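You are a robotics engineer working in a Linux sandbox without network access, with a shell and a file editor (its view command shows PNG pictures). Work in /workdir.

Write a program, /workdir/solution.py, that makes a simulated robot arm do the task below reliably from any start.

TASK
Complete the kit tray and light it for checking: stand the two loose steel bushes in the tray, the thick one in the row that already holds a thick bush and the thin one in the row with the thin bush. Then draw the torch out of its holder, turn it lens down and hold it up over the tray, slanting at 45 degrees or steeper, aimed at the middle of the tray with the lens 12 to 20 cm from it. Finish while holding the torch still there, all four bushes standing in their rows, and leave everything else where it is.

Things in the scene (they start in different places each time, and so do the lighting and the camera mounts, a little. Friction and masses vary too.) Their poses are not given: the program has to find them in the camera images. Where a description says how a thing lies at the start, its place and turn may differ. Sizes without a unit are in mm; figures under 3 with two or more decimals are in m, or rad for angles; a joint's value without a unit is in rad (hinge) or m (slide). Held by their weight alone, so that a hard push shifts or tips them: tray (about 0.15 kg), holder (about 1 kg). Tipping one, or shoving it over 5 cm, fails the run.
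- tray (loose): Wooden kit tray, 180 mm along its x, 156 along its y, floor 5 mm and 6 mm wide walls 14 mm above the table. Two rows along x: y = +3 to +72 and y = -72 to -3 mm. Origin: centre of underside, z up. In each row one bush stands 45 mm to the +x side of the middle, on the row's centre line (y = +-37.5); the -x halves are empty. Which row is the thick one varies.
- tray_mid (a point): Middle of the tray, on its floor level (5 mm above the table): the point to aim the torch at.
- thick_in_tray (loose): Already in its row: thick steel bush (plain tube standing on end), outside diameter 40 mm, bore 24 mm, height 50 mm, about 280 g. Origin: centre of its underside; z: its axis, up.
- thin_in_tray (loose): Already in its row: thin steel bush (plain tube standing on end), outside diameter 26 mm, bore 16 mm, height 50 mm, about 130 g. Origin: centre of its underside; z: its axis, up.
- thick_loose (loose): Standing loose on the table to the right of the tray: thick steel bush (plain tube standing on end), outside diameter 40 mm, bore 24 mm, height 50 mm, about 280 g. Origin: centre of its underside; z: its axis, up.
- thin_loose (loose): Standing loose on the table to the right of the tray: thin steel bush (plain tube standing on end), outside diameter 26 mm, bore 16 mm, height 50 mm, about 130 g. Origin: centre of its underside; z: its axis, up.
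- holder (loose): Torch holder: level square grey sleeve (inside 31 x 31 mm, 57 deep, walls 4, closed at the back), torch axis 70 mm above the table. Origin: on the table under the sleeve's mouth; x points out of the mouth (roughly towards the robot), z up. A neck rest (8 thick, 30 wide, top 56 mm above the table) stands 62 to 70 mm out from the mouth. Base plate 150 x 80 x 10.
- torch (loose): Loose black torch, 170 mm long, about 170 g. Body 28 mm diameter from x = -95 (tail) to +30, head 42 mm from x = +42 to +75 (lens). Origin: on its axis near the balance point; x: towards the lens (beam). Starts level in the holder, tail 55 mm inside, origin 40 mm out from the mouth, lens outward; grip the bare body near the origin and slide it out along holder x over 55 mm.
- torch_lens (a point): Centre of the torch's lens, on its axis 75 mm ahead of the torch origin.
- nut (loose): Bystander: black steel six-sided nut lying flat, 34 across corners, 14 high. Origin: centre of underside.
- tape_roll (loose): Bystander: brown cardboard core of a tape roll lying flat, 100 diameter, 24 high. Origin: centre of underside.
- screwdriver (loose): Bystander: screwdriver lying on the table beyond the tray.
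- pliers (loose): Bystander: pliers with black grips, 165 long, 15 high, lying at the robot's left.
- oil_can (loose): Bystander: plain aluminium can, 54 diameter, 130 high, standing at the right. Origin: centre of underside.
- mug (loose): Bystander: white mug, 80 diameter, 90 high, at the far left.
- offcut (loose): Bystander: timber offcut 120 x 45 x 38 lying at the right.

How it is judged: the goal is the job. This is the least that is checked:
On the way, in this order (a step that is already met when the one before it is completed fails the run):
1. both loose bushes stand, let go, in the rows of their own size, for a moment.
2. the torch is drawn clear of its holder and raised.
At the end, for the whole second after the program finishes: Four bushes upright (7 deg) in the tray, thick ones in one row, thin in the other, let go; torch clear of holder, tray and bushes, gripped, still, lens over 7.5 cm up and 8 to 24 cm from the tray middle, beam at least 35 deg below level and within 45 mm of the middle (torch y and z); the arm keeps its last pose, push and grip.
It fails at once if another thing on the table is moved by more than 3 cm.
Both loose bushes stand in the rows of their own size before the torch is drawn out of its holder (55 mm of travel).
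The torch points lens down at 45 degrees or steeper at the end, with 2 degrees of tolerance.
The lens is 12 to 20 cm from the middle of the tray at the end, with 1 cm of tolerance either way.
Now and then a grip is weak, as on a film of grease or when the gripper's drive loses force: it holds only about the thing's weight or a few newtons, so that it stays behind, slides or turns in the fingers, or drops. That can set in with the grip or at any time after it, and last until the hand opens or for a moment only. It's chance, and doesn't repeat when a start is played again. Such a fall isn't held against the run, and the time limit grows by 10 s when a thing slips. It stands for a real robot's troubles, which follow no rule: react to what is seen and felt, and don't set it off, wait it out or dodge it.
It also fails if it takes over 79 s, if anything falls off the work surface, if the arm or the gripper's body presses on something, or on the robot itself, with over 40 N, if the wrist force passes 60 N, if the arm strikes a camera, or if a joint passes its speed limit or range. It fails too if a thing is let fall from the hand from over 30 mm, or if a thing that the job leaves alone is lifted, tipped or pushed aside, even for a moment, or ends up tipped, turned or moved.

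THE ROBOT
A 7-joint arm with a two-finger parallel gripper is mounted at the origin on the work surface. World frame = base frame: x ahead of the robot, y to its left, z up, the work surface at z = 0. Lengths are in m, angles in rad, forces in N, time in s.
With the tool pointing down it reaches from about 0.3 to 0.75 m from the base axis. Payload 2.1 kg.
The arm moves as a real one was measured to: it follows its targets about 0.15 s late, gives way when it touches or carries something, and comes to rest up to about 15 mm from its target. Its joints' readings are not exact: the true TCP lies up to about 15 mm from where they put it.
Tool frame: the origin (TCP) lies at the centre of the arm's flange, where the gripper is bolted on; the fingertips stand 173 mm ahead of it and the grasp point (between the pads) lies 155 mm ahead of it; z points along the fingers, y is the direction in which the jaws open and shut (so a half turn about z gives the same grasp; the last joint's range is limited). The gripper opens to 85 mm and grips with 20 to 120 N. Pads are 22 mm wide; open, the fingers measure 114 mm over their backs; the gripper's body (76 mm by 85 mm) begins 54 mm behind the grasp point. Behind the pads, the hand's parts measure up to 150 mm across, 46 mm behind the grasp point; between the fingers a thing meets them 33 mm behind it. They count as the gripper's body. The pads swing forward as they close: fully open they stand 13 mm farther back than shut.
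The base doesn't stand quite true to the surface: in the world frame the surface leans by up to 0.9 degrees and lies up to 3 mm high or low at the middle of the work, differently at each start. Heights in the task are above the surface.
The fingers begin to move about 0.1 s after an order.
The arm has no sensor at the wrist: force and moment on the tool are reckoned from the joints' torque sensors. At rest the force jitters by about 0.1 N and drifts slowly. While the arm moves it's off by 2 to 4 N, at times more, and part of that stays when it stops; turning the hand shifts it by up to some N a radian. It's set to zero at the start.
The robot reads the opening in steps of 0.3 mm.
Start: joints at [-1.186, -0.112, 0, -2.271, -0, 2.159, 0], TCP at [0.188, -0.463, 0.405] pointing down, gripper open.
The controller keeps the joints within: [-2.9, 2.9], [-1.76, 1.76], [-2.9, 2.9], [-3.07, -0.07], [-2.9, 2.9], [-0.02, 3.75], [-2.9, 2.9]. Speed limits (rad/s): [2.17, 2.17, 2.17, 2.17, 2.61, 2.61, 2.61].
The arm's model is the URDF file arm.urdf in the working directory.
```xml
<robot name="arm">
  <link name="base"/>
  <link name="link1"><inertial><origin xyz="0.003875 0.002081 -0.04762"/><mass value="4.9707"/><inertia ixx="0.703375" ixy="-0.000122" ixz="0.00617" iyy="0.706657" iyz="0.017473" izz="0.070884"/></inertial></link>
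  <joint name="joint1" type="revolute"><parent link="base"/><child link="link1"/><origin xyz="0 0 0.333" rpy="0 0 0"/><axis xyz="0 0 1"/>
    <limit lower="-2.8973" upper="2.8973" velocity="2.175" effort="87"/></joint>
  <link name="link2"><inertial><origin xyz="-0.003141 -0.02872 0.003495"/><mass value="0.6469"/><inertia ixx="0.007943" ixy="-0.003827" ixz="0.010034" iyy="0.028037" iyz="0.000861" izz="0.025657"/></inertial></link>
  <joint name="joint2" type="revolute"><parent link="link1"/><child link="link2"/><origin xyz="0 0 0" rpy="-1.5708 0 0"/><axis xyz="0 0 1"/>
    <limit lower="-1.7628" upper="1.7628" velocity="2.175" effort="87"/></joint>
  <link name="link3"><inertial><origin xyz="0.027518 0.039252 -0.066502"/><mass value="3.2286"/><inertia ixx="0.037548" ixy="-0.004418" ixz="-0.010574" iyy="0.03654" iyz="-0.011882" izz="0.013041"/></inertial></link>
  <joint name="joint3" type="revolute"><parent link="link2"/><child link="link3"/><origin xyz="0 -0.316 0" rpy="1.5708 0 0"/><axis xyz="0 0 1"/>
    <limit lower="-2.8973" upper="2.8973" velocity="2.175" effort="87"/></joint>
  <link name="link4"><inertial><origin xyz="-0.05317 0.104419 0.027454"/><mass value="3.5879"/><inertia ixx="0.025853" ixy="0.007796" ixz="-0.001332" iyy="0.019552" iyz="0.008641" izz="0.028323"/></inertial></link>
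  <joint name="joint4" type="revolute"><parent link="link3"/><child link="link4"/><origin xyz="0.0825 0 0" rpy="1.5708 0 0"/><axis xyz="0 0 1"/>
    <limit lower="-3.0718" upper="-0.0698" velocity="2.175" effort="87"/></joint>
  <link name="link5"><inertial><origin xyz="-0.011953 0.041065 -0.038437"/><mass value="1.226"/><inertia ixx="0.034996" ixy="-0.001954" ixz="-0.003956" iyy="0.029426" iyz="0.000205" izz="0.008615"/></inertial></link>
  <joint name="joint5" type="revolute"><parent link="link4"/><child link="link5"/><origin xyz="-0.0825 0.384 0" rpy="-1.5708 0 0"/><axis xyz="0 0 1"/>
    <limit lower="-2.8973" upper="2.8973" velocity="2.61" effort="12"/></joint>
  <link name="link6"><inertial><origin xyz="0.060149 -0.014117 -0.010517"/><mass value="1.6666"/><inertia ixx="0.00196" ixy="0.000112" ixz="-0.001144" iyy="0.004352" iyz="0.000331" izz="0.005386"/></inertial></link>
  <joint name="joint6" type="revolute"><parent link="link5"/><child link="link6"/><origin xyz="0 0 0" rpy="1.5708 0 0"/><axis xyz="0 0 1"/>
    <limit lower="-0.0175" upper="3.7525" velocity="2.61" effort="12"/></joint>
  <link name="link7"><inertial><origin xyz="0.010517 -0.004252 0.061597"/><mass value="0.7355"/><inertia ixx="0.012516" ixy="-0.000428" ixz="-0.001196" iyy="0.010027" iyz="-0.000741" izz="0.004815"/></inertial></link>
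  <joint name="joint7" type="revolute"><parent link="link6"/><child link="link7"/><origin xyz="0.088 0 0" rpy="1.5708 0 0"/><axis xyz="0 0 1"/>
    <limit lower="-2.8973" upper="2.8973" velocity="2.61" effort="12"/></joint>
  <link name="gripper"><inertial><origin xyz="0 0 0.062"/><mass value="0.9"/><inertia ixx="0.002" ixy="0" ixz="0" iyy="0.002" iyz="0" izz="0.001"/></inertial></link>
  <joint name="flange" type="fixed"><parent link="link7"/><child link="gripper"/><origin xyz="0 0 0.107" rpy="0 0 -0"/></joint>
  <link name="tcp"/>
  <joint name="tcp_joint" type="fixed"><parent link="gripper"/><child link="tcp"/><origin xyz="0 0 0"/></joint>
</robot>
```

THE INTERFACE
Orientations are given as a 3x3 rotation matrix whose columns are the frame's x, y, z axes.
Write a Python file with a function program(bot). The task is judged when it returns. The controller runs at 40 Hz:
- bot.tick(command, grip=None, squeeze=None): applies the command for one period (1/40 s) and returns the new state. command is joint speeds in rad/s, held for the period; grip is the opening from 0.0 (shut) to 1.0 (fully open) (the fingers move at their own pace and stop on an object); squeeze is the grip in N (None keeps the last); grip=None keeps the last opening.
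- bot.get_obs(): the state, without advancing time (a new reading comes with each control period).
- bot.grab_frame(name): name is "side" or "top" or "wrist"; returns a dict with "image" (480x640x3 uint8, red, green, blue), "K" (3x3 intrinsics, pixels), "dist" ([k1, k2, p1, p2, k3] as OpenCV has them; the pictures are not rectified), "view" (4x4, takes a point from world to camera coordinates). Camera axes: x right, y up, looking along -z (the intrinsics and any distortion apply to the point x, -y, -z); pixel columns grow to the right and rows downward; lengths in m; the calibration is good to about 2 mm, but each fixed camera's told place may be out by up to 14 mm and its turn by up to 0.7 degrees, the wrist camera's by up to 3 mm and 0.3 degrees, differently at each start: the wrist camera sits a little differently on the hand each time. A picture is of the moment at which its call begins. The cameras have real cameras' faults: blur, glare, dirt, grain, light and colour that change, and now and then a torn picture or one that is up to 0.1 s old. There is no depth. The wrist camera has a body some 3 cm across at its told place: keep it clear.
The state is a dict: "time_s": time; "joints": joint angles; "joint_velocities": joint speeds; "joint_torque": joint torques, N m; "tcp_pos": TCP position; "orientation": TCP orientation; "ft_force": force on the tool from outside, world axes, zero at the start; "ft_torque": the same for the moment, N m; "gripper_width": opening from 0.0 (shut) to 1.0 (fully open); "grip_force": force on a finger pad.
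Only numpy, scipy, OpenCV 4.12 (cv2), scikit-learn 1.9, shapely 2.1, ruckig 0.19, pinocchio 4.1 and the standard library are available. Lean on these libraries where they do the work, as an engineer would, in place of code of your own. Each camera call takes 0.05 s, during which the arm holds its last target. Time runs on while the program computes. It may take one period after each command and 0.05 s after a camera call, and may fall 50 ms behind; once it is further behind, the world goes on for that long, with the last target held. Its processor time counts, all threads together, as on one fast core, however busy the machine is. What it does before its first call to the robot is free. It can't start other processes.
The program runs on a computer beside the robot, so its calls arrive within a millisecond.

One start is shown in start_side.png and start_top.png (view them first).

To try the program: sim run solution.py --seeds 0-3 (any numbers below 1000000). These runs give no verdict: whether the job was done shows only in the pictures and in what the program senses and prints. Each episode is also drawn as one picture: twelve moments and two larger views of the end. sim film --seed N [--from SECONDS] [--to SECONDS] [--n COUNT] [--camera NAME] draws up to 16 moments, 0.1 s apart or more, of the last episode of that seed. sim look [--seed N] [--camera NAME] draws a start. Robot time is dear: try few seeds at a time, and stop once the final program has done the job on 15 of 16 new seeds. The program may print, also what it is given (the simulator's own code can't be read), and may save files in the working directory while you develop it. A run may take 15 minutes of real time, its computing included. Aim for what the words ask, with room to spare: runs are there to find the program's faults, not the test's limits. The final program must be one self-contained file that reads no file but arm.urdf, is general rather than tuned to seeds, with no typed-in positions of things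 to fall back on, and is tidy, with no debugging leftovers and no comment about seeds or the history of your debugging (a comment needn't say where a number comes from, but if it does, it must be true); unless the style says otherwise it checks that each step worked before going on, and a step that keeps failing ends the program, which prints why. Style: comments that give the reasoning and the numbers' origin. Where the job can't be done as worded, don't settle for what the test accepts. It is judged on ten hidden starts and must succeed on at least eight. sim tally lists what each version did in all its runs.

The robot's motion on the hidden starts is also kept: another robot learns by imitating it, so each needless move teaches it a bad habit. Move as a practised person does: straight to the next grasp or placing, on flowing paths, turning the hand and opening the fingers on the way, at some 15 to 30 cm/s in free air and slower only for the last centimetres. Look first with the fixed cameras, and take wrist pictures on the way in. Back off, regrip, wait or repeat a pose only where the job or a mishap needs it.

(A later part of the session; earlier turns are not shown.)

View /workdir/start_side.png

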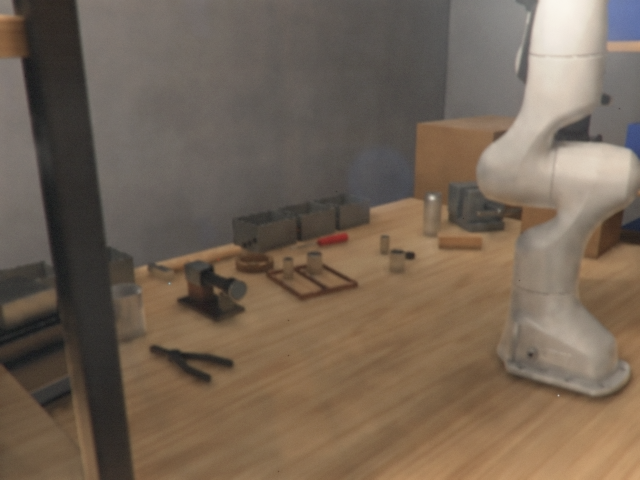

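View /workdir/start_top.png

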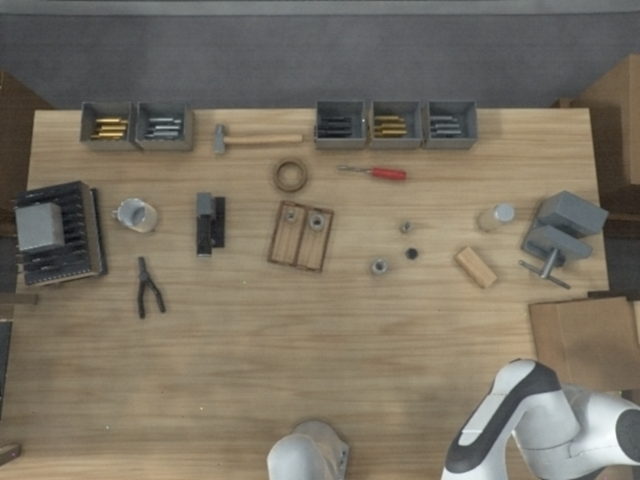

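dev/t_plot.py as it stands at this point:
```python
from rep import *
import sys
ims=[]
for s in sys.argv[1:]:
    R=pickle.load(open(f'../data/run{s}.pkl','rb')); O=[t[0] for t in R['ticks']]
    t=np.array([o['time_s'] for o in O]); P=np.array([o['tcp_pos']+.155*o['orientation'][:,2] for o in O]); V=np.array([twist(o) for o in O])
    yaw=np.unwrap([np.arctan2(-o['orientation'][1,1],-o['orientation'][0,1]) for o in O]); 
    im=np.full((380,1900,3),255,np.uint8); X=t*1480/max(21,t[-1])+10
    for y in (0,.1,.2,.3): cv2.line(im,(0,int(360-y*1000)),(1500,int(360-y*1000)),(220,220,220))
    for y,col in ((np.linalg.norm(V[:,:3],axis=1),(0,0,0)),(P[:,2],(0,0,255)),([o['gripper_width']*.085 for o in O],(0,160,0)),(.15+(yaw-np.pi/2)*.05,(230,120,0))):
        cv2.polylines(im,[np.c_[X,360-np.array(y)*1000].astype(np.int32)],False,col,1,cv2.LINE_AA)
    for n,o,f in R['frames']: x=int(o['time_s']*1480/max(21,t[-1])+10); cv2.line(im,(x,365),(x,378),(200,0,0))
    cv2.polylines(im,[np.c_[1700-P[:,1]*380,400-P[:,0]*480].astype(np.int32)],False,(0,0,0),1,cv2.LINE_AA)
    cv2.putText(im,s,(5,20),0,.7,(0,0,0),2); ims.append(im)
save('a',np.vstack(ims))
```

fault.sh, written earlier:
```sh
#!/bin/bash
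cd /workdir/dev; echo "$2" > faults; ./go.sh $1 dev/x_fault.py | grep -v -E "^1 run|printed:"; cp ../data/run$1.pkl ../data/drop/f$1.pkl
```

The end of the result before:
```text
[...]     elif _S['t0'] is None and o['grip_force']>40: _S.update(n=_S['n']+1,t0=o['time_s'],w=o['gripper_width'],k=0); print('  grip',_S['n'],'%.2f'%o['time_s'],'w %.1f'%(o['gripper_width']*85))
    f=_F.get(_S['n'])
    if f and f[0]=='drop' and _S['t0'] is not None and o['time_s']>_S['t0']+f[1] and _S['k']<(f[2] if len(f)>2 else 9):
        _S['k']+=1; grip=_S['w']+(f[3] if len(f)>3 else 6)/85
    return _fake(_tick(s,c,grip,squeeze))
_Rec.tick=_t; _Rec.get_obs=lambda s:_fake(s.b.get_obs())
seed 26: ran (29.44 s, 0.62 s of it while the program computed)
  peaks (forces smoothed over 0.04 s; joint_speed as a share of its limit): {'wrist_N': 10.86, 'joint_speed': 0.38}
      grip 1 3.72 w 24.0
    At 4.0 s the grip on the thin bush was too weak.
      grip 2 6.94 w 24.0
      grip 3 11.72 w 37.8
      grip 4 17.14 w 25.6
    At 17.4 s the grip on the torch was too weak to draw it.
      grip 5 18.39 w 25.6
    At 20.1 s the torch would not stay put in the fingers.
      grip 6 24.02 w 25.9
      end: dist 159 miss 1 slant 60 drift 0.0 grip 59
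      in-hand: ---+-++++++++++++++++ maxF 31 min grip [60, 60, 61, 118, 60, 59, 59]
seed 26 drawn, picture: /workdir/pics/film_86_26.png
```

```bash
cd /workdir/dev; ./fault.sh 28 "{1:('drop',0.95,9,8)}"; python3 t_plot.py 28
```

```text
seed 28: ran (56.16 s, 3.63 s of it while the program computed)
  peaks (forces smoothed over 0.04 s; joint_speed as a share of its limit): {'wrist_N': 4.2, 'joint_speed': 0.52}
    At 5.5 s the wrist camera did not find the thin bush.
      grip 1 11.19 w 24.0
    At 12.6 s the thin bush slipped from the fingers.
    At 21.1 s the wrist camera did not find the other thick bush.
    At 29.5 s the wrist camera did not find the other thick bush.
    At 37.8 s the wrist camera did not find the other thick bush.
    At 46.2 s the wrist camera did not find the other thick bush.
    At 54.6 s the wrist camera did not find the other thick bush.
    Stopped: 7 things went wrong.
      in-hand:  maxF 6 min grip []
seed 28 drawn, picture: /workdir/pics/film_87_28.png
```

View /workdir/pics/film_87_28.png

```bash
cd /workdir/dev; cat show.py rep.py; python3 - <<'E'
import pickle,numpy as np
np.set_printoptions(precision=1,suppress=True,linewidth=200)
for s in (28,):
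    d=pickle.load(open(f'/workdir/data/run{s}.pkl','rb'))
    for n in d['notes'][:75]:
            o=d['frames'][n[0]][1]; p=o['tcp_pos']+.155*o['orientation'][:,2]
            print(n[0],'%.2f'%o['time_s'],p*1e3,'v%.2f'%n[2],None if n[3] is None else (n[3][:3]*1e3,float(round(n[3][4]*1e3,1)),float(round(n[3][5],2))),n[4][:3]*1e3,n[5])
E
```

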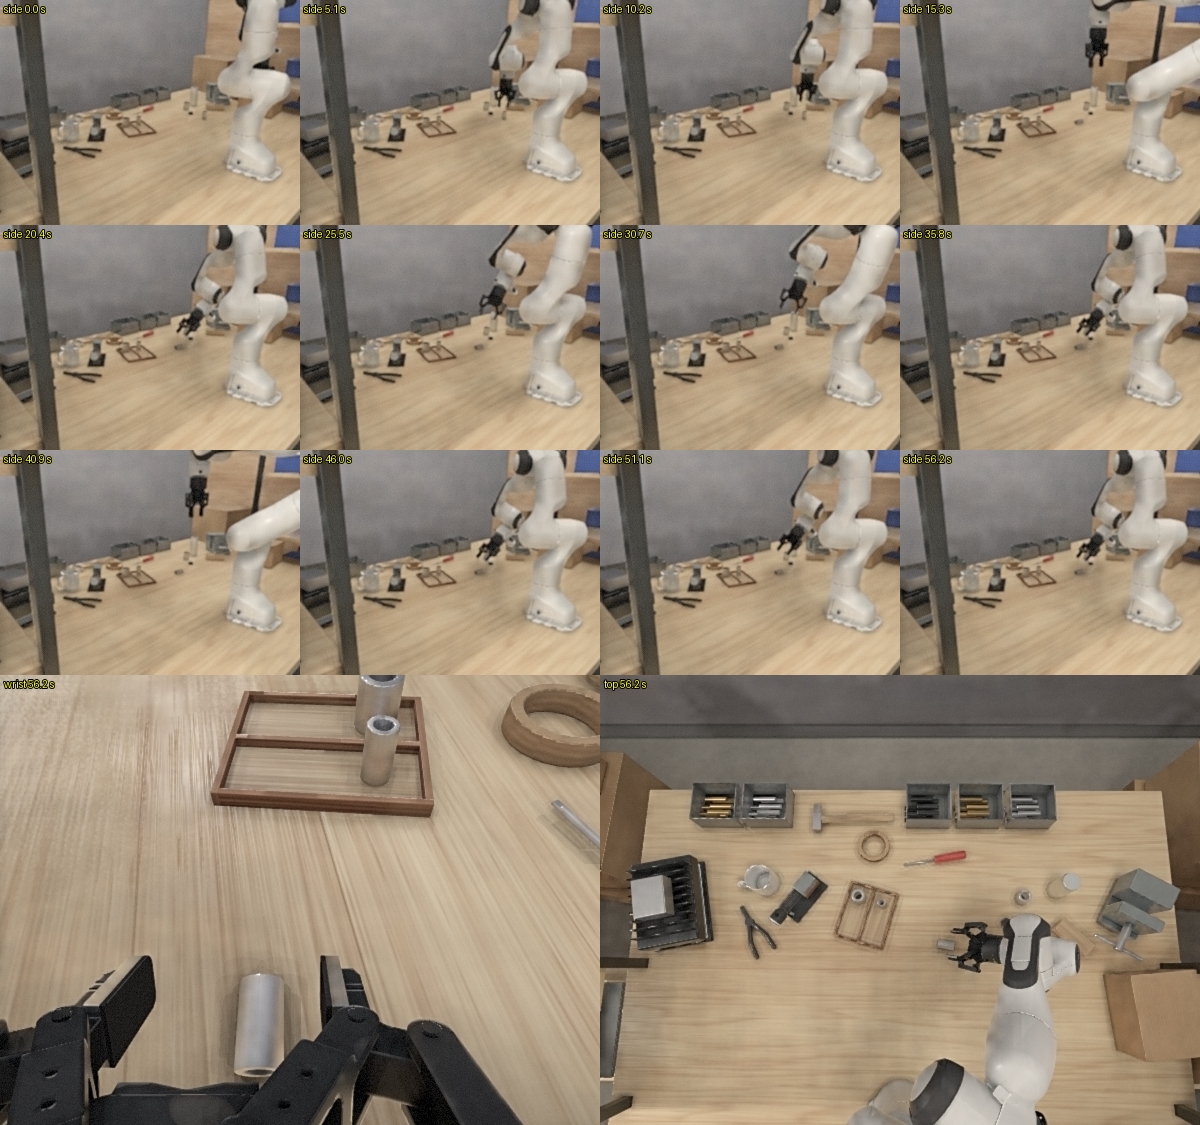

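```text
from c import *
import sys
exec(open('core.py').read())
s=int(sys.argv[1]); R=pickle.load(open(f'../data/run{s}.pkl','rb'))
if 'n' in sys.argv[2]:
    for i,n,sp,fx,pose,ag in R['notes']:
        o=R['frames'][i][1]
        print('%.2f'%o['time_s'],i,n[:6],'v %.2f z %.0f'%(sp,(o['tcp_pos'][2]-.155)*1e3),None if fx is None else (fx*[1e3,1e3,1e3,1/DEG,1e3,1]).round(2),(pose*[1e3,1e3,1e3,1/DEG]).round(1),ag)
if 't' in sys.argv[2]:
    a,b,k=float(sys.argv[3]),float(sys.argv[4]),int(sys.argv[5])
    for o,c,g,p in R['ticks'][::k]:
        if a<=o['time_s']<=b and p is not None:
            pt=o['tcp_pos']+.155*o['orientation'][:,2]
            print('%.2f'%o['time_s'],(pt*1e3).round(1),((pt-p[:3])*1e3).round(1),(pin.log3(o['orientation']@hand_rotation(p).T)/DEG).round(1),'F',o['ft_force'].round(1),'w %.1f g %.0f'%(o['gripper_width']*85,o['grip_force']),c.round(1))
if 'i' in sys.argv[2]:
    a,b=float(sys.argv[3]),float(sys.argv[4]); ims=[]
    for n,o,f in R['frames']:
        if a<=o['time_s']<=b:
            v=f['image'].copy(); cv2.putText(v,'%.2f'%o['time_s'],(5,30),0,1,(0,255,0),2); ims.append(v)
    c=3 if len(ims)<=9 else 4 if len(ims)<=16 else 6
    g=grid(ims,c); k=1800/g.shape[1]; save('a',cv2.resize(g,None,fx=k,fy=k,interpolation=cv2.INTER_AREA))
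from c import *
def pic(R,i,G,held=()):
    n,o,f=R['frames'][i]; sh=np.eye(4); sh[:3,3]=o['orientation']@R['mount']
    return G['WristPicture'](dict(f,view=f['view']@sh),o,twist(o),held),f['image'],o
def over(P,im,ol,x,box=None,k=2):
    v=cv2.resize(im,None,fx=k,fy=k,interpolation=cv2.INTER_CUBIC)
    v[cv2.resize(P.clear,None,fx=k,fy=k)==0]//=2
    if x:
        for a in P.seen(ol,x.position,x.rotation,P.clear)[1]: cv2.circle(v,tuple(np.rint(((a+.5)*k-.5)*16).astype(int)),20,(0,255,0),-1,shift=4)
    return v if box is None else v[box[2]*k:box[3]*k,box[0]*k:box[1]*k]

import pinocchio as pin
_M=pin.buildModelFromUrdf('arm.urdf'); _D=_M.createData()
def twist(o):
    v=pin.computeFrameJacobian(_M,_D,o['joints'],_M.getFrameId('tcp'),pin.LOCAL_WORLD_ALIGNED)@o['joint_velocities']
    v[:3]+=np.cross(v[3:],.155*o['orientation'][:,2]); return v
4 1.82 [ 314.5 -372.8  204.2] v0.29 None [ 419.  -298.5    0. ] 0
5 1.98 [ 345.8 -351.   181. ] v0.28 None [ 419.  -298.5    0. ] 0
6 2.12 [ 375.  -329.4  157.6] v0.27 None [ 419.  -298.5    0. ] 0
7 2.27 [ 400.4 -311.5  136.3] v0.21 None [ 419.  -298.5    0. ] 0
8 2.42 [ 415.3 -301.2  116. ] v0.14 None [ 419.  -298.5    0. ] 0
9 2.58 [ 418.6 -298.1  104.3] v0.03 None [ 419.  -298.5    0. ] 0
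10 2.73 [ 418.4 -298.   103. ] v0.00 None [ 419.  -298.5    0. ] 0
11 2.88 [ 418.4 -298.   103. ] v0.00 None [ 419.  -298.5    0. ] 0
12 3.02 [ 418.4 -298.   103. ] v0.00 None [ 419.  -298.5    0. ] 0
13 3.17 [ 418.4 -298.   103. ] v0.00 None [ 419.  -298.5    0. ] 0
14 3.33 [ 418.4 -298.   103. ] v0.00 None [ 419.  -298.5    0. ] 0
15 3.48 [ 418.4 -298.   103. ] v0.00 None [ 419.  -298.5    0. ] 0
16 3.62 [ 418.4 -298.   103. ] v0.00 None [ 419.  -298.5    0. ] 0
17 3.77 [ 418.4 -298.   103. ] v0.00 None [ 419.  -298.5    0. ] 0
18 3.92 [ 418.4 -298.   103. ] v0.00 None [ 419.  -298.5    0. ] 0
19 4.08 [ 418.4 -298.   103. ] v0.00 None [ 419.  -298.5    0. ] 0
20 4.22 [ 418.5 -298.1  103.1] v0.00 None [ 419.  -298.5    0. ] 0
21 4.38 [ 418.6 -298.1  103.2] v0.00 None [ 419.  -298.5    0. ] 0
22 4.53 [ 418.6 -298.1  103.2] v0.00 None [ 419.  -298.5    0. ] 0
23 4.67 [ 418.7 -298.2  103.2] v0.00 None [ 419.  -298.5    0. ] 0
24 4.83 [ 418.7 -298.2  103.2] v0.00 None [ 419.  -298.5    0. ] 0
25 4.97 [ 418.7 -298.2  103.3] v0.00 None [ 419.  -298.5    0. ] 0
26 5.12 [ 418.7 -298.2  103.3] v0.00 None [ 419.  -298.5    0. ] 0
27 5.28 [ 418.8 -298.2  103.3] v0.00 None [ 419.  -298.5    0. ] 0
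28 5.42 [ 418.8 -298.2  103.3] v0.00 None [ 419.  -298.5    0. ] 0
32 9.47 [ 362.7 -184.2  246.1] v0.30 None [ 420. -299.    0.] 0
33 9.62 [ 379.6 -218.3  222.4] v0.28 None [ 420. -299.    0.] 0
34 9.77 [ 396.3 -251.6  199.7] v0.27 (array([ 429.3, -325.5,    1.2]), 13.3, 0.72) [ 429.3 -325.5    1.2] 1
35 9.92 [ 409.8 -280.   177.2] v0.22 (array([ 426.5, -322.9,    5.4]), 9.3, 0.76) [ 427.1 -323.3    5.1] 2
36 10.07 [ 419.5 -302.2  154.6] v0.20 (array([ 425.5, -321.9,    7.4]), 7.9, 0.7) [ 426.1 -322.3    6.9] 3
37 10.22 [ 424.4 -316.2  131.2] v0.17 (array([ 424.8, -321.5,    8.2]), 6.1, 0.65) [ 425.5 -321.6    8.1] 4
38 10.37 [ 426.  -321.6  108.4] v0.14 (array([ 425.1, -321.3,    6.8]), 5.7, 0.67) [ 425.4 -321.5    8. ] 5
39 10.52 [ 426.6 -322.2   86.8] v0.14 (array([ 423.9, -320.3,   10.1]), 5.1, 0.57) [ 425.  -321.2    8.7] 6
43 17.54 [ 434.4 -133.9  158.2] v0.20 None [ 463.5 -142.7   28.7] 0
44 17.69 [ 448.9 -146.3  135.9] v0.18 None [ 463.5 -142.7   28.7] 0
45 17.84 [ 457.6 -153.7  113.5] v0.14 None [ 463.5 -142.7   28.7] 0
46 17.99 [ 460.8 -156.   100.9] v0.03 None [ 463.5 -142.7   28.7] 0
47 18.14 [ 460.7 -155.9   99.6] v0.00 None [ 463.5 -142.7   28.7] 0
48 18.29 [ 460.7 -155.9   99.6] v0.00 None [ 463.5 -142.7   28.7] 0
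49 18.44 [ 460.7 -155.9   99.6] v0.00 None [ 463.5 -142.7   28.7] 0
50 18.59 [ 460.7 -155.9   99.6] v0.00 None [ 463.5 -142.7   28.7] 0
51 18.74 [ 460.7 -155.9   99.6] v0.00 None [ 463.5 -142.7   28.7] 0
52 18.89 [ 460.7 -155.9   99.6] v0.00 None [ 463.5 -142.7   28.7] 0
53 19.04 [ 460.7 -155.9   99.6] v0.00 None [ 463.5 -142.7   28.7] 0
54 19.19 [ 460.7 -155.9   99.6] v0.00 None [ 463.5 -142.7   28.7] 0
55 19.34 [ 460.7 -155.9   99.6] v0.00 None [ 463.5 -142.7   28.7] 0
56 19.49 [ 460.7 -155.9   99.6] v0.00 None [ 463.5 -142.7   28.7] 0
57 19.64 [ 460.8 -155.9   99.6] v0.00 None [ 463.5 -142.7   28.7] 0
58 19.79 [ 460.9 -155.9   99.7] v0.00 None [ 463.5 -142.7   28.7] 0
59 19.94 [ 461.  -155.8   99.7] v0.00 None [ 463.5 -142.7   28.7] 0
60 20.09 [ 461.1 -155.8   99.7] v0.00 None [ 463.5 -142.7   28.7] 0
61 20.24 [ 461.1 -155.8   99.8] v0.00 None [ 463.5 -142.7   28.7] 0
62 20.39 [ 461.2 -155.8   99.8] v0.00 None [ 463.5 -142.7   28.7] 0
63 20.54 [ 461.2 -155.8   99.8] v0.00 None [ 463.5 -142.7   28.7] 0
64 20.69 [ 461.3 -155.8   99.8] v0.00 None [ 463.5 -142.7   28.7] 0
65 20.84 [ 461.3 -155.8   99.8] v0.00 None [ 463.5 -142.7   28.7] 0
66 20.99 [ 461.3 -155.8   99.8] v0.00 None [ 463.5 -142.7   28.7] 0
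70 25.93 [ 434.4 -133.8  158.1] v0.20 None [ 463.5 -142.7   28.7] 0
71 26.08 [ 448.9 -146.2  135.8] v0.18 None [ 463.5 -142.7   28.7] 0
72 26.23 [ 457.6 -153.7  113.5] v0.14 None [ 463.5 -142.7   28.7] 0
73 26.38 [ 460.8 -155.9  100.9] v0.03 None [ 463.5 -142.7   28.7] 0
74 26.53 [ 460.7 -155.9   99.6] v0.00 None [ 463.5 -142.7   28.7] 0
75 26.68 [ 460.7 -155.9   99.6] v0.00 None [ 463.5 -142.7   28.7] 0
76 26.83 [ 460.7 -155.9   99.6] v0.00 None [ 463.5 -142.7   28.7] 0
77 26.98 [ 460.7 -155.9   99.6] v0.00 None [ 463.5 -142.7   28.7] 0
78 27.13 [ 460.7 -155.9   99.6] v0.00 None [ 463.5 -142.7   28.7] 0
79 27.28 [ 460.7 -155.9   99.6] v0.00 None [ 463.5 -142.7   28.7] 0
80 27.43 [ 460.7 -155.9   99.6] v0.00 None [ 463.5 -142.7   28.7] 0
81 27.58 [ 460.7 -155.9   99.6] v0.00 None [ 463.5 -142.7   28.7] 0
82 27.73 [ 460.7 -155.9   99.6] v0.00 None [ 463.5 -142.7   28.7] 0
83 27.88 [ 460.7 -155.9   99.6] v0.00 None [ 463.5 -142.7   28.7] 0
84 28.03 [ 460.8 -155.9   99.6] v0.00 None [ 463.5 -142.7   28.7] 0
85 28.18 [ 460.9 -155.8   99.7] v0.00 None [ 463.5 -142.7   28.7] 0
86 28.33 [ 461.  -155.8   99.7] v0.00 None [ 463.5 -142.7   28.7] 0
87 28.48 [ 461.1 -155.8   99.7] v0.00 None [ 463.5 -142.7   28.7] 0
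```

```bash
cd /workdir/dev; cp ../data/run28.pkl ../data/drop/g28.pkl; cat c.py; cat > t_28.py <<'E'
from rep import *
G={}; exec(open('core.py').read(),G); globals().update(G)
R=pickle.load(open('../data/drop/g28.pkl','rb')); ims=[]
ol=partial(standing_outline,THIN)
for i in (6,7,8,10,34,36,37,38,39):
    P,im,o=pic(R,i,G)
    fx=P.fit(ol,*P.search(ol,np.array([.425,-.321,.008]),[np.eye(3)],Sighting.NEARBY),[.03,.03,.015,1e-4,1e-4,1e-4])
    print(i,fx and (fx.position,fx.support))
    c=P.pixels(np.array([.425,-.321,.058])).astype(int)
    v=np.pad(over(P,im,ol,fx,k=3),((300,300),(300,300),(0,0)))
    ims.append(v[c[1]*3:c[1]*3+600,c[0]*3:c[0]*3+600])
save('a',grid(ims,3))
E
python3 t_28.py; cat t_again.py t_bs.py
```

View /tmp/a.png

```text
import numpy as np, pickle, cv2
np.set_printoptions(precision=4,suppress=True,linewidth=170)
def load(s): return pickle.load(open(f'/workdir/data/start{s}.pkl','rb'))
def save(n,im): cv2.imwrite('/tmp/'+n+'.png',im[...,::-1] if im.ndim==3 else im)
def grid(ims,c):
    ims=list(ims)
    while len(ims)%c: ims.append(np.zeros_like(ims[0]))
    return np.vstack([np.hstack(ims[i:i+c]) for i in range(0,len(ims),c)])
def project(f,P):
    P=np.asarray(P,float); c=P@f['view'][:3,:3].T+f['view'][:3,3]
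    x=c[...,0]/-c[...,2]; y=c[...,1]/c[...,2]
    r=x*x+y*y; k=f['dist']; s=1+r*(k[0]+r*(k[1]+r*k[4]))
    K=f['K']; return np.stack([K[0,0]*x*s+K[0,2],K[1,1]*y*s+K[1,2]],-1)
def plan(f,z,res=0.002,x=(0.25,0.85),y=(-0.6,0.6),im=None):
    X,Y=np.meshgrid(np.arange(x[1],x[0],-res),np.arange(y[1],y[0],-res),indexing='ij')
    uv=project(f,np.stack([X,Y,0*X+z],-1)).astype(np.float32)
    return cv2.remap(f['image'] if im is None else im,uv,None,cv2.INTER_CUBIC)

_load=pickle.load
def _l(f):
    R=_load(f)
    if isinstance(R,dict):
        for n,o,fr in R.get('frames',[]):
            if fr['image'].ndim<3: fr['image']=cv2.imdecode(fr['image'],1)
    return R
pickle.load=_l
6 None
7 (array([ 0.426 , -0.3212,  0.0067]), np.float32(0.57416326))
8 (array([ 0.4259, -0.322 ,  0.007 ]), np.float32(0.56142974))
10 (array([ 0.4246, -0.3199,  0.0109]), np.float32(0.44085285))
34 (array([ 0.4273, -0.3233,  0.0072]), np.float32(0.72462153))
36 (array([ 0.4252, -0.3215,  0.0085]), np.float32(0.70788896))
37 (array([ 0.425 , -0.3214,  0.0077]), np.float32(0.6594975))
38 (array([ 0.425 , -0.3212,  0.0074]), np.float32(0.6697991))
39 (array([ 0.4245, -0.3206,  0.0088]), np.float32(0.5748735))
from c import *
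import time,sys
exec(open('p1_head.py').read()+open('p2_top.py').read())
class B:
    def __init__(s,fs): s.fs=list(fs)
    def grab_frame(s,n): return s.fs.pop(0)
_r=require
def require(n,f,l): print('  ',n,'%.2f'%f[0],end=''); return _r(n,f,l)
ims=[]
for s in range(10,19):
    R=pickle.load(open(f'../data/drop/run{s}.pkl','rb'))
    tops=[f for n,o,f in R['frames'] if n=='top']
    p0=top_picture(B(tops[:3])); things,slots=survey(p0); print()
    bench=empty_bench(p0,[things[b.name] for b in slots])
    for b in (THICK,THIN):
        if s<14: del things[b.name]
        else: things[b.name].pose=np.r_[placed(things['tray'].pose,slots[b]),0]
    p=top_picture(B(tops[-3:])); t=time.process_time()
    ch=copy(p); ch.tones=p.tones-bench
    print(s,'stay',[round(float(refine(ch,standing_look(b),things[b.name].pose)[0]),2) for b in slots if b.name in things],end='')
    find_again(p,bench,things,slots,s>=14); print('  t %.2f'%(time.process_time()-t))
    v=cv2.resize(tops[-1]['image'],None,fx=2,fy=2,interpolation=cv2.INTER_CUBIC)
    for n,th in things.items():
        if 'bush' in n or n=='torch':
            for pts,_ in th.look.parts[:2 if n=='torch' else 1]:
                cv2.polylines(v,[cv2.convexHull(np.rint(p.pixels(placed(th.pose,pts))*2+.5).astype(np.int32))],True,(0,255,0) if 'thick' in n else (255,0,0),1)
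    t=time.process_time()
    for near in ((.45,.35,0),(.5,.1,0),(.5,-.2,0)):
        q=bare_spot(p0,near,np.pi); cv2.polylines(v,[cv2.convexHull(np.rint(p.pixels(placed(np.r_[q,np.pi],box(-115,95,-60,60,0,0)))*2).astype(np.int32))],True,(0,0,255),1)
    print('   spot t %.3f'%((time.process_time()-t)/3))
    ims.append(v[330:800,230:1030])
save('a',cv2.resize(grid(ims,3),None,fx=.8,fy=.8,interpolation=cv2.INTER_AREA))
from rep import *
import sys,time,glob
from multiprocessing import Pool
exec(open('p1_head.py').read()+open('p2_top.py').read()+open('p3_wrist.py').read())
LEAST=float(sys.argv[1]); cv2.setNumThreads(1); G=globals()
def one(f):
    R=pickle.load(open(f,'rb')); groups=[]; res=[]
    for n in R['notes']:
        t=R['frames'][n[0]][1]['time_s']
        if not groups or groups[-1][-1][1]!=n[1] or t-tl>.6: groups.append([])
        groups[-1].append(n); tl=t
    rng=np.random.default_rng(len(R['ticks'])); sup=[[],[]]
    for g in groups:
        kind=g[0][1]; o=R['frames'][g[-1][0]][1]; w=o['gripper_width']*85
        if len(g)<3 or kind[:4] not in ('bush','stan','tray'): continue
        if kind[:4]=='tray':
            b=THICK if w>31 else THIN
            Ps=[pic(R,n[0],G,[post(b.radius+.001,.05)+R['frames'][n[0]][1]['tcp_pos']-[0,0,.193]])[0] for n in g]
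            mk=lambda:Sighting(tray_outline,g[-1][4]+rng.uniform(-1,1,4)*[.015,.015,.008,.04],.024,.06,LEAN)
        else:
            b=THICK if w>57 else THIN; Ps=[pic(R,n[0],G)[0] for n in g]
            mk=lambda:Sighting(partial(standing_outline,b),g[-1][4]+np.r_[heading(rng.uniform(0,7))[:2,0]*rng.uniform(.015,.042),rng.uniform(-.013,.013),0],.045,least=LEAST)
        out=[]; t=time.process_time()
        for j in range(14):
            S=mk()
            for P in Ps: S.add(P)
            out.append((S.pose-g[-1][4])*[1e3,1e3,1e3,1/DEG])
            if kind[:4]!='tray':
                for x in S.fixes: sup[int(np.linalg.norm((x[0]-g[-1][4][:3])[:2])>.012)].append(x[3])
        res.append((f,kind[:4],np.array(out),(time.process_time()-t)/14/len(Ps)))
    print(f,'true',np.percentile(sup[0],[0,20,50]).round(2),'false',np.sort(sup[1])[-5:].round(2)) if sup[0] else 0
    return res
with Pool(4) as p: res=sum(p.map(one,[f for f in sorted(glob.glob('../data/run*.pkl')) if f[-8:-4] not in ('run0','run1','run6','run7','run8','run9')]),[])
for kind in (('bush','stan'),('tray',)):
    rs=[r for r in res if r[1] in kind]; A=np.concatenate([r[2] for r in rs])
    print(kind,len(A),'rms',np.sqrt((A**2).mean(0)).round(1),'max',abs(A).max(0).round(1),'ms %.0f'%(1e3*np.mean([r[3] for r in rs])))
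    for r in rs:
        if abs(r[2][:,:3]).max()>4: print('  ',r[0],r[2][abs(r[2][:,:3]).max(1)>4].round(0).tolist())
```

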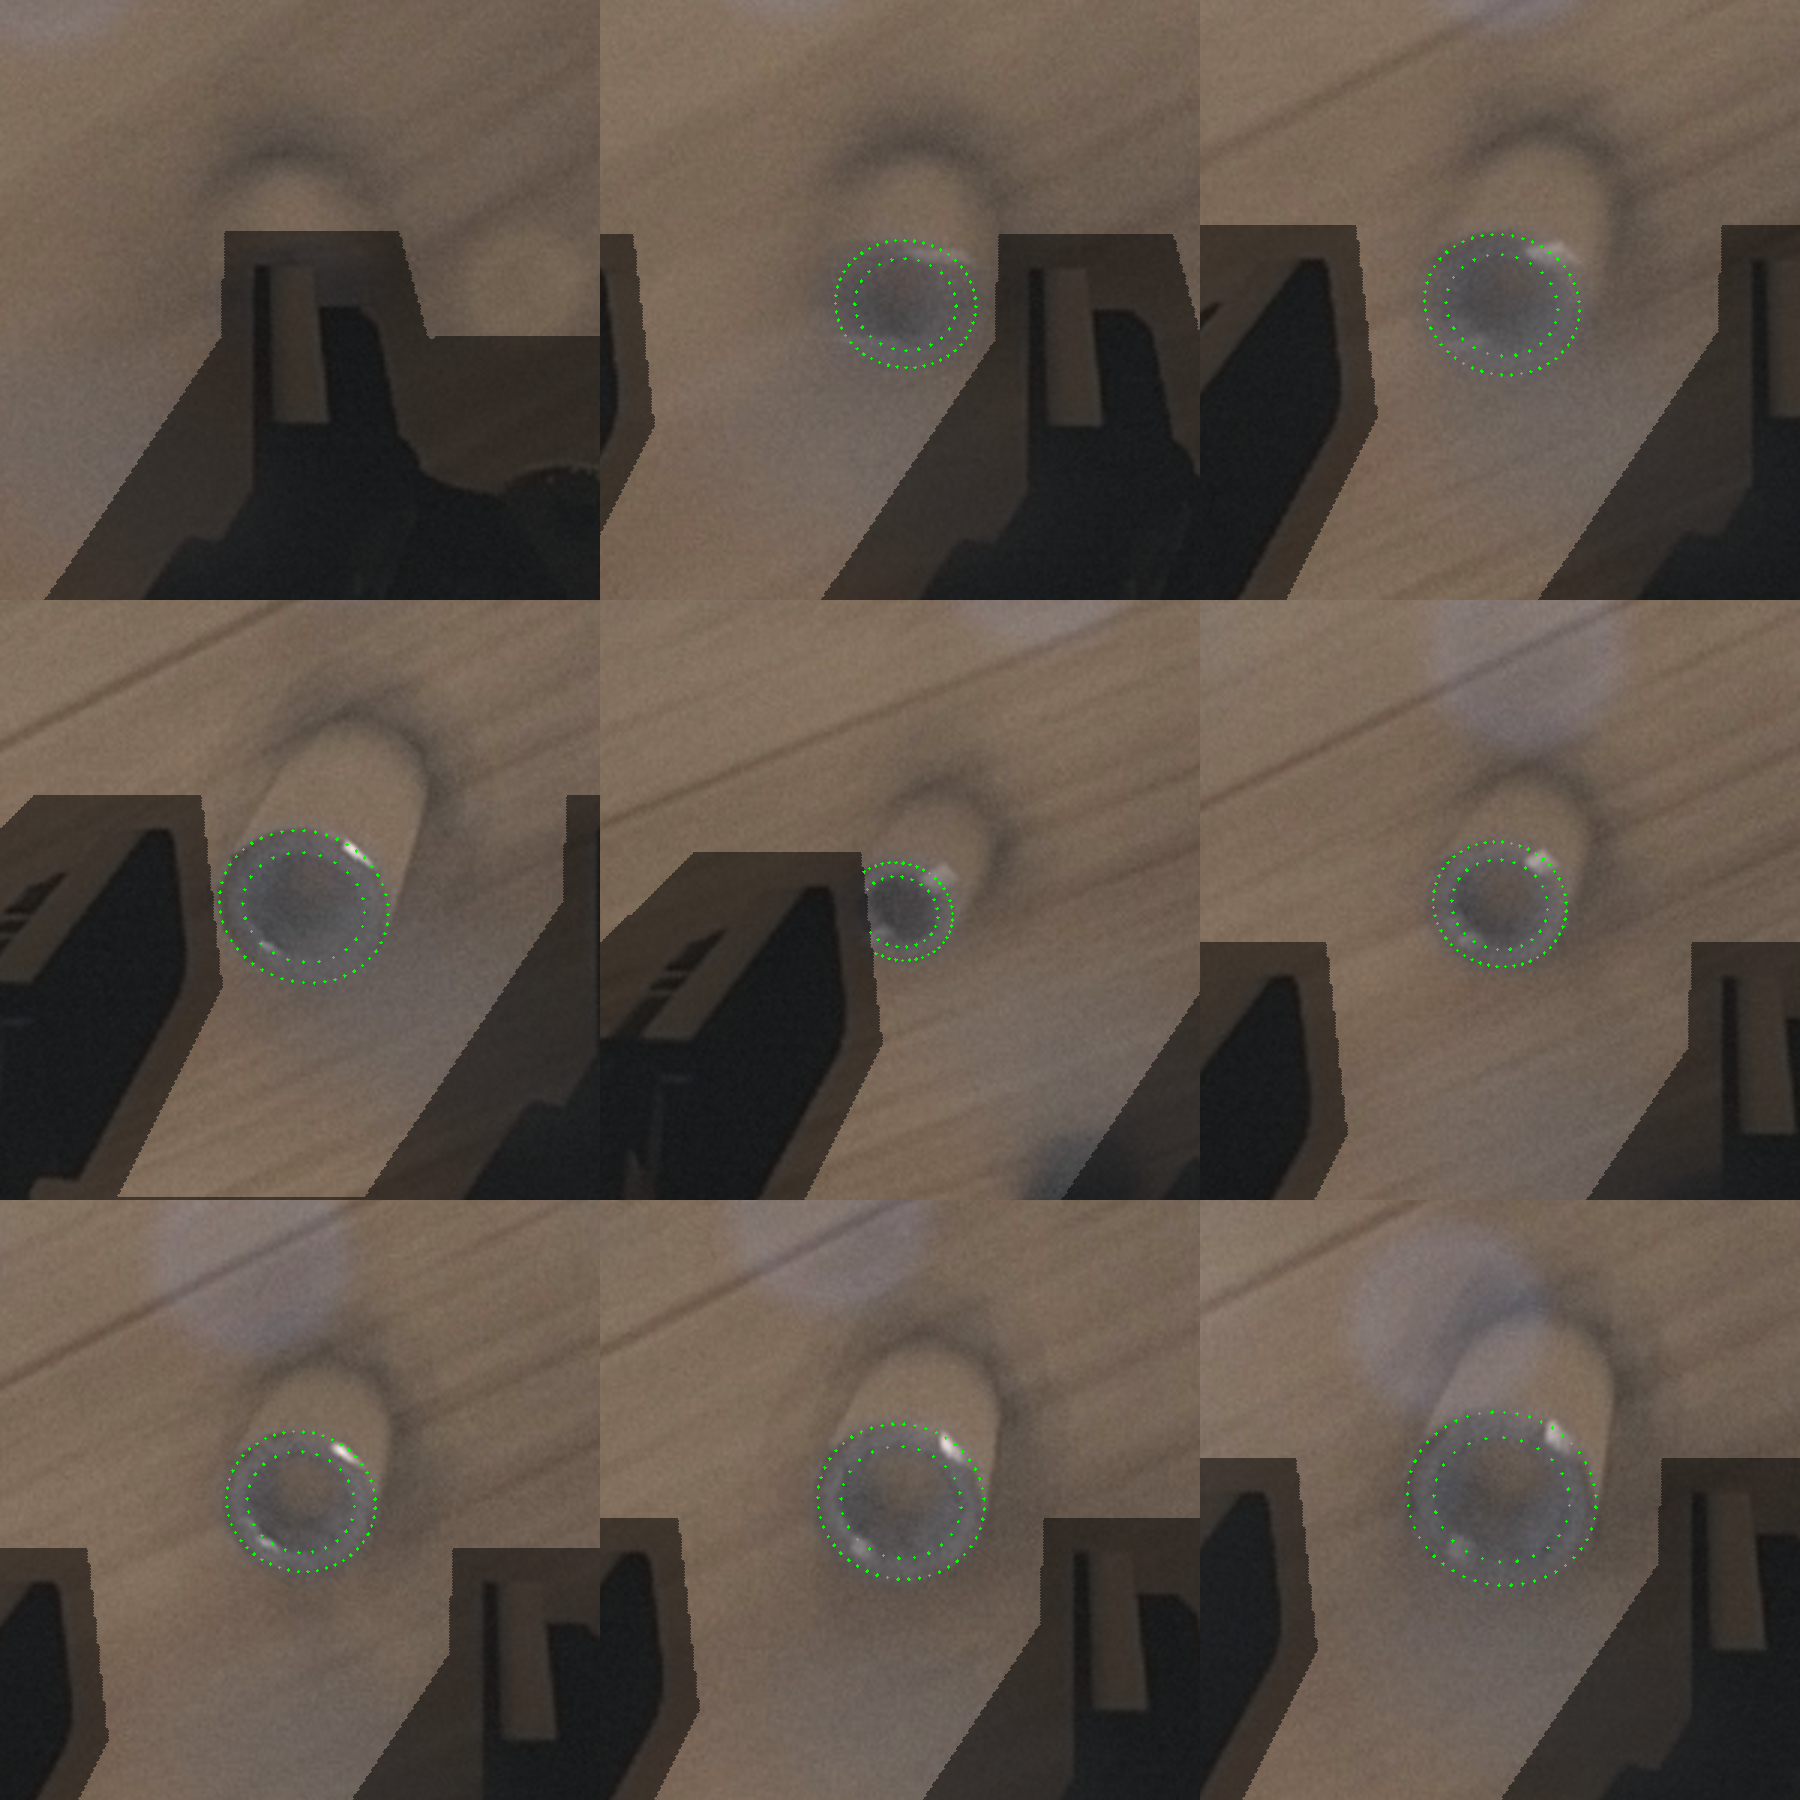

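```bash
cd /workdir/dev; cat > t_ring.py <<'E'
from rep import *
import sys,time,glob
from multiprocessing import Pool
exec(open('p1_head.py').read()+open('p2_top.py').read()+open('p3_wrist.py').read())
cv2.setNumThreads(1); G=globals()
def one(f):
    R=pickle.load(open(f,'rb')); groups=[]; res=[]
    for n in R['notes']:
        t=R['frames'][n[0]][1]['time_s']
        if not groups or groups[-1][-1][1]!=n[1] or t-tl>.6: groups.append([])
        groups[-1].append(n); tl=t
    rng=np.random.default_rng(len(R['ticks']))
    for g in groups:
        kind=g[0][1]; o=R['frames'][g[-1][0]][1]; w=o['gripper_width']*85
        if len(g)<3 or kind[:4] not in ('bush','stan'): continue
        truth=g[-1][4]
        if not g[-1][5]: truth=np.array([.425,-.321,.008,0]); g=g[:8]
        b=THICK if w>57 else THIN
        for n in g:
            P=pic(R,n[0],G)[0]
            for j in range(8):
                S=Sighting(partial(standing_outline,b),truth+np.r_[heading(rng.uniform(0,7))[:2,0]*rng.uniform(.015,.07),rng.uniform(-.013,.013),0],.045,least=.1)
                S.add(P)
                if S.fixes:
                    x=S.fixes[0]; at=P.pixels(x[0]+disc((b.radius+b.bore)/2,.05))[None]; ok=sample(P.clear,at)[0]>0
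                    if ok.sum()<3: continue
                    ring=np.median(sample(P.tones,at)[0][ok],0); ring[1:]-=np.median(P.tones[:320:16,::16,1:],(0,1))
                    res.append((np.linalg.norm((x[0]-truth[:3])[:2]),x[3],*ring,ok.mean(),int(f.split('run')[1][:-4]),n[0],b.radius,*x[0]))
    return res
with Pool(4) as p: A=np.array(sum(p.map(one,[f for f in sorted(glob.glob('../data/run*.pkl')) if f[-8:-4] not in ('run0','run1','run6','run7','run8','run9')]),[]))
np.save('/tmp/ring.npy',A)
ims=[]
for a,b,ra,rb in ((1,2,(0,1),(0,2)),(1,3,(0,1),(-.5,1.5)),(3,2,(-.5,1.5),(0,2))):
    im=np.full((600,600,3),255,np.uint8)
    for k in np.arange(-.5,2.01,.1):
        x=int((k-ra[0])/(ra[1]-ra[0])*600); y=600-int((k-rb[0])/(rb[1]-rb[0])*600); c=(150,)*3 if round(k*10)%5==0 else (230,)*3
        cv2.line(im,(x,0),(x,600),c); cv2.line(im,(0,y),(600,y),c)
    for r in A: cv2.circle(im,(int((r[a]-ra[0])/(ra[1]-ra[0])*600),600-int((r[b]-rb[0])/(rb[1]-rb[0])*600)),2,(0,160,0) if r[0]<.008 else (255,0,0),-1)
    ims.append(im)
save('a',np.hstack(ims))
E
time OMP_NUM_THREADS=1 python3 t_ring.py
```

View /tmp/a.png

```text

real	0m7.782s
user	0m23.774s
sys	0m2.354s
```

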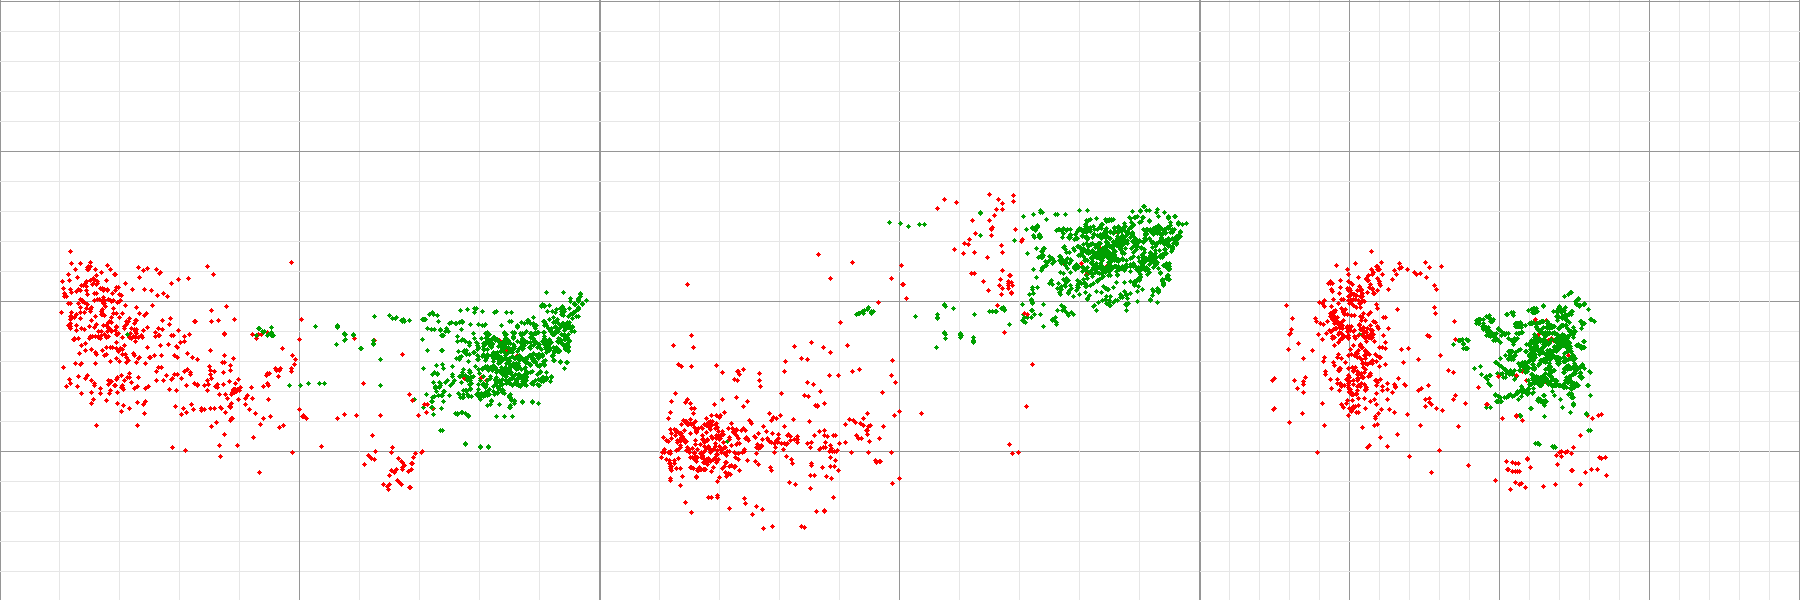

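```bash
cd /workdir/dev; python3 - <<'E'
import numpy as np
np.set_printoptions(precision=3,suppress=True,linewidth=200)
A=np.load('/tmp/ring.npy')
m=(A[:,0]>.008)&(A[:,1]>.3)&(A[:,3]>.28)&(A[:,2]>.5)
print(A[m]); print()
print(np.unique(A[(A[:,0]<.008)&((A[:,2]<.62)|(A[:,3]<.38)|(A[:,1]<.5))][:,[1,2,3,6,7]].round(2),axis=0))
E
cat > t_stay.py <<'E'
from c import *
import time,sys,glob
exec(open('p1_head.py').read()+open('p2_top.py').read())
class B:
    def __init__(s,fs): s.fs=list(fs)
    def grab_frame(s,n): return s.fs.pop(0)
for f in sorted(glob.glob('../data/drop/*.pkl')):
    R=pickle.load(open(f,'rb'))
    tops=[f for n,o,f in R['frames'] if n=='top']
    if len(tops)<6: continue
    p0=top_picture(B(tops[:3])); things,slots=survey(p0)
    bench=empty_bench(p0,[things[b.name] for b in slots])
    p=top_picture(B(tops[3:6])); out=[]
    for P in (p0,p):
        ch=copy(P); ch.tones=P.tones-bench; ch.tones-=cv2.blur(ch.tones,(101,101))
        out+=[np.array([refine(q,standing_look(b),things[b.name].pose)[0] for b in slots]).round(2) for q in (ch,P)]
    print(f[-10:],*out)
print([b.name for b in slots])
E
python3 t_stay.py
```

```text
[[ 0.058  0.309  0.502  0.3    0.15   0.833 11.     7.     0.02   0.523 -0.32  -0.015]
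 [ 0.012  0.863  0.817  0.73   0.157  1.    12.    15.     0.02   0.662 -0.294 -0.005]
 [ 0.028  0.503  0.939  0.618  0.12   0.417 12.    15.     0.02   0.64  -0.312  0.007]
 [ 0.009  0.463  0.748  0.495 -0.03   1.    13.     8.     0.013  0.633 -0.325  0.012]
 [ 0.008  0.844  0.831  0.614  0.212  0.542 14.    15.     0.02   0.537 -0.378  0.021]
 [ 0.009  0.847  0.835  0.61   0.218  0.542 14.    15.     0.02   0.537 -0.377  0.021]
 [ 0.09   0.606  0.725  0.659  0.201  1.    15.     4.     0.013  0.476 -0.326  0.015]
 [ 0.084  0.591  0.873  0.672  0.168  1.    15.     4.     0.013  0.464 -0.326  0.033]
 [ 0.087  0.671  0.823  0.661  0.192  1.    15.     4.     0.013  0.47  -0.326  0.023]
 [ 0.015  0.373  0.762  0.344  0.068  0.708 15.     4.     0.013  0.413 -0.394 -0.01 ]
 [ 0.083  0.624  0.869  0.661  0.176  1.    15.     4.     0.013  0.465 -0.327  0.029]
 [ 0.025  0.383  0.768  0.33   0.071  0.667 15.     4.     0.013  0.406 -0.388  0.016]
 [ 0.093  0.42   0.888  0.63   0.137  1.    15.     5.     0.013  0.477 -0.323  0.008]
 [ 0.083  0.363  0.936  0.654  0.137  0.5   15.     8.     0.013  0.49  -0.347 -0.001]
 [ 0.01   0.811  0.733  0.59   0.079  0.667 16.    17.     0.013  0.71  -0.203 -0.002]
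 [ 0.008  0.803  0.746  0.625  0.086  0.625 16.    17.     0.013  0.708 -0.202  0.002]
 [ 0.013  0.324  0.931  0.347  0.111  1.    17.     6.     0.02   0.64  -0.277 -0.005]
 [ 0.008  0.774  0.741  0.625  0.102  0.458 18.     4.     0.013  0.471 -0.222  0.016]
 [ 0.008  0.832  0.867  0.679  0.083  0.625 18.    19.     0.02   0.618 -0.339  0.019]
 [ 0.015  0.412  0.686  0.35   0.149  1.     2.     4.     0.02   0.352 -0.303  0.002]
 [ 0.009  0.4    0.711  0.429  0.172  1.     2.     5.     0.02   0.359 -0.302  0.003]
 [ 0.011  0.385  0.601  0.575  0.195  1.     2.     8.     0.02   0.378 -0.309 -0.019]
 [ 0.009  0.486  0.766  0.576  0.254  1.    20.     6.     0.013  0.467 -0.391  0.022]
 [ 0.097  0.654  0.511  0.744  0.092  1.    26.     6.     0.013  0.511 -0.303  0.012]
 [ 0.098  0.654  0.51   0.744  0.093  1.    26.     6.     0.013  0.511 -0.303  0.013]
 [ 0.096  0.62   0.553  0.767  0.087  1.    26.     9.     0.013  0.517 -0.303  0.011]
 [ 0.091  0.633  0.617  0.793  0.078  1.    26.    12.     0.013  0.521 -0.307  0.007]
 [ 0.09   0.594  0.618  0.829  0.064  1.    26.    17.     0.013  0.521 -0.305  0.006]
 [ 0.09   0.562  0.607  0.809  0.07   1.    26.    17.     0.013  0.52  -0.306  0.008]
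 [ 0.091  0.574  0.621  0.839  0.061  1.    26.    18.     0.013  0.522 -0.305  0.004]
 [ 0.015  0.336  0.633  0.307  0.073  1.    26.    28.     0.02   0.383 -0.183  0.017]
 [ 0.021  0.352  0.581  0.363  0.129  0.667 26.    30.     0.02   0.419 -0.184  0.018]
 [ 0.104  0.487  0.82   0.301  0.038  1.    27.     6.     0.02   0.517 -0.345 -0.017]
 [ 0.089  0.511  0.607  0.509  0.038  0.667 28.     4.     0.013  0.513 -0.332 -0.002]
 [ 0.084  0.504  0.615  0.554  0.005  1.    28.    33.     0.013  0.508 -0.307  0.015]
 [ 0.083  0.506  0.616  0.554  0.005  1.    28.    33.     0.013  0.507 -0.307  0.016]
 [ 0.079  0.507  0.617  0.555  0.01   1.    28.    33.     0.013  0.503 -0.304  0.023]
 [ 0.025  0.346  1.115  0.305  0.129  1.    28.    39.     0.013  0.401 -0.315  0.009]
 [ 0.025  0.346  1.116  0.305  0.128  1.    28.    39.     0.013  0.401 -0.315  0.008]
 [ 0.025  0.346  1.116  0.305  0.128  1.    28.    39.     0.013  0.401 -0.315  0.008]
 [ 0.01   0.713  0.656  0.455  0.286  0.833  5.    22.     0.013  0.689 -0.184  0.011]
 [ 0.019  0.721  0.643  0.289  0.213  0.875  5.    22.     0.013  0.712 -0.201 -0.015]
 [ 0.008  0.707  0.655  0.459  0.287  0.833  5.    22.     0.013  0.69  -0.185  0.009]]

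[[ 0.21  0.89  0.03 18.    8.  ]
 [ 0.43  0.88  0.45 28.   10.  ]
 [ 0.43  0.91  0.46 28.   11.  ]
 [ 0.44  0.9   0.46 28.    9.  ]
 [ 0.44  0.9   0.47 28.    9.  ]
 [ 0.45  0.88  0.46 28.   10.  ]
 [ 0.45  0.89  0.46 28.    9.  ]
 [ 0.45  0.89  0.47 28.   10.  ]
 [ 0.45  0.89  0.48 28.   10.  ]
 [ 0.45  0.9   0.46 28.    9.  ]
 [ 0.45  0.91  0.46 28.   11.  ]
 [ 0.46  0.88  0.47 28.   10.  ]
 [ 0.48  0.72  0.76 26.   13.  ]
 [ 0.56  0.86  0.34 28.    4.  ]
 [ 0.58  0.87  0.38 28.    7.  ]
 [ 0.6   0.84  0.38 28.    5.  ]
 [ 0.62  0.86  0.38 28.    4.  ]
 [ 0.62  0.87  0.36 28.    4.  ]
 [ 0.62  0.87  0.37 28.    4.  ]
 [ 0.73  0.57  0.8  18.    8.  ]
 [ 0.74  0.57  0.79 18.    8.  ]
 [ 0.78  0.52  0.63  3.   29.  ]
 [ 0.78  0.53  0.62  3.   29.  ]
 [ 0.78  0.53  0.63  3.   29.  ]
 [ 0.78  0.62  0.57 25.   10.  ]
 [ 0.8   0.51  0.68  5.   26.  ]
 [ 0.81  0.51  0.68  5.   26.  ]
 [ 0.83  0.61  0.65 19.   19.  ]
 [ 0.84  0.61  0.65 19.   19.  ]
 [ 0.84  0.62  0.65 19.   19.  ]
 [ 0.85  0.62  0.65 19.   19.  ]]
op/f14.pkl [0.85 0.77 0.79 0.69] [0.83 0.73 0.75 0.71] [0.16 0.73 0.13 0.64] [0.02 0.69 0.07 0.65]
op/f15.pkl [0.81 0.7  0.76 0.67] [0.78 0.67 0.73 0.63] [0.13 0.67 0.11 0.67] [0.01 0.65 0.   0.63]
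op/f28.pkl [0.78 0.52 0.62 0.57] [0.77 0.53 0.6  0.58] [0.78 0.49 0.68 0.51] [0.77 0.5  0.67 0.53]
op/g28.pkl [0.78 0.52 0.62 0.57] [0.77 0.53 0.6  0.58] [0.78 0.49 0.68 0.51] [0.77 0.5  0.67 0.53]
/run10.pkl [0.84 0.73 0.82 0.79] [0.83 0.71 0.77 0.72] [0.1  0.73 0.82 0.79] [0.   0.71 0.78 0.73]
/run11.pkl [0.8  0.68 0.71 0.7 ] [0.77 0.64 0.71 0.66] [0.16 0.66 0.65 0.7 ] [0.06 0.63 0.67 0.67]
/run12.pkl [0.83 0.69 0.74 0.68] [0.75 0.66 0.7  0.62] [0.82 0.69 0.05 0.68] [ 0.75  0.66 -0.02  0.62]
/run13.pkl [0.78 0.74 0.73 0.65] [0.77 0.7  0.68 0.62] [0.78 0.73 0.03 0.65] [ 0.77  0.7  -0.03  0.62]
/run14.pkl [0.85 0.77 0.79 0.69] [0.83 0.73 0.75 0.71] [0.12 0.76 0.14 0.69] [-0.02  0.71  0.03  0.71]
/run15.pkl [0.81 0.7  0.76 0.67] [0.78 0.67 0.73 0.63] [0.12 0.7  0.11 0.67] [-0.    0.67  0.01  0.64]
/run16.pkl [0.81 0.71 0.68 0.74] [0.77 0.68 0.64 0.7 ] [0.12 0.7  0.12 0.71] [0.04 0.68 0.08 0.67]
/run17.pkl [0.82 0.71 0.6  0.74] [0.81 0.71 0.56 0.75] [0.1  0.7  0.29 0.73] [0.05 0.71 0.27 0.74]
/run18.pkl [0.85 0.67 0.8  0.7 ] [0.81 0.64 0.75 0.61] [0.05 0.68 0.05 0.7 ] [0.06 0.65 0.01 0.55]
['thick bush', 'other thick bush', 'thin bush', 'other thin bush']
```

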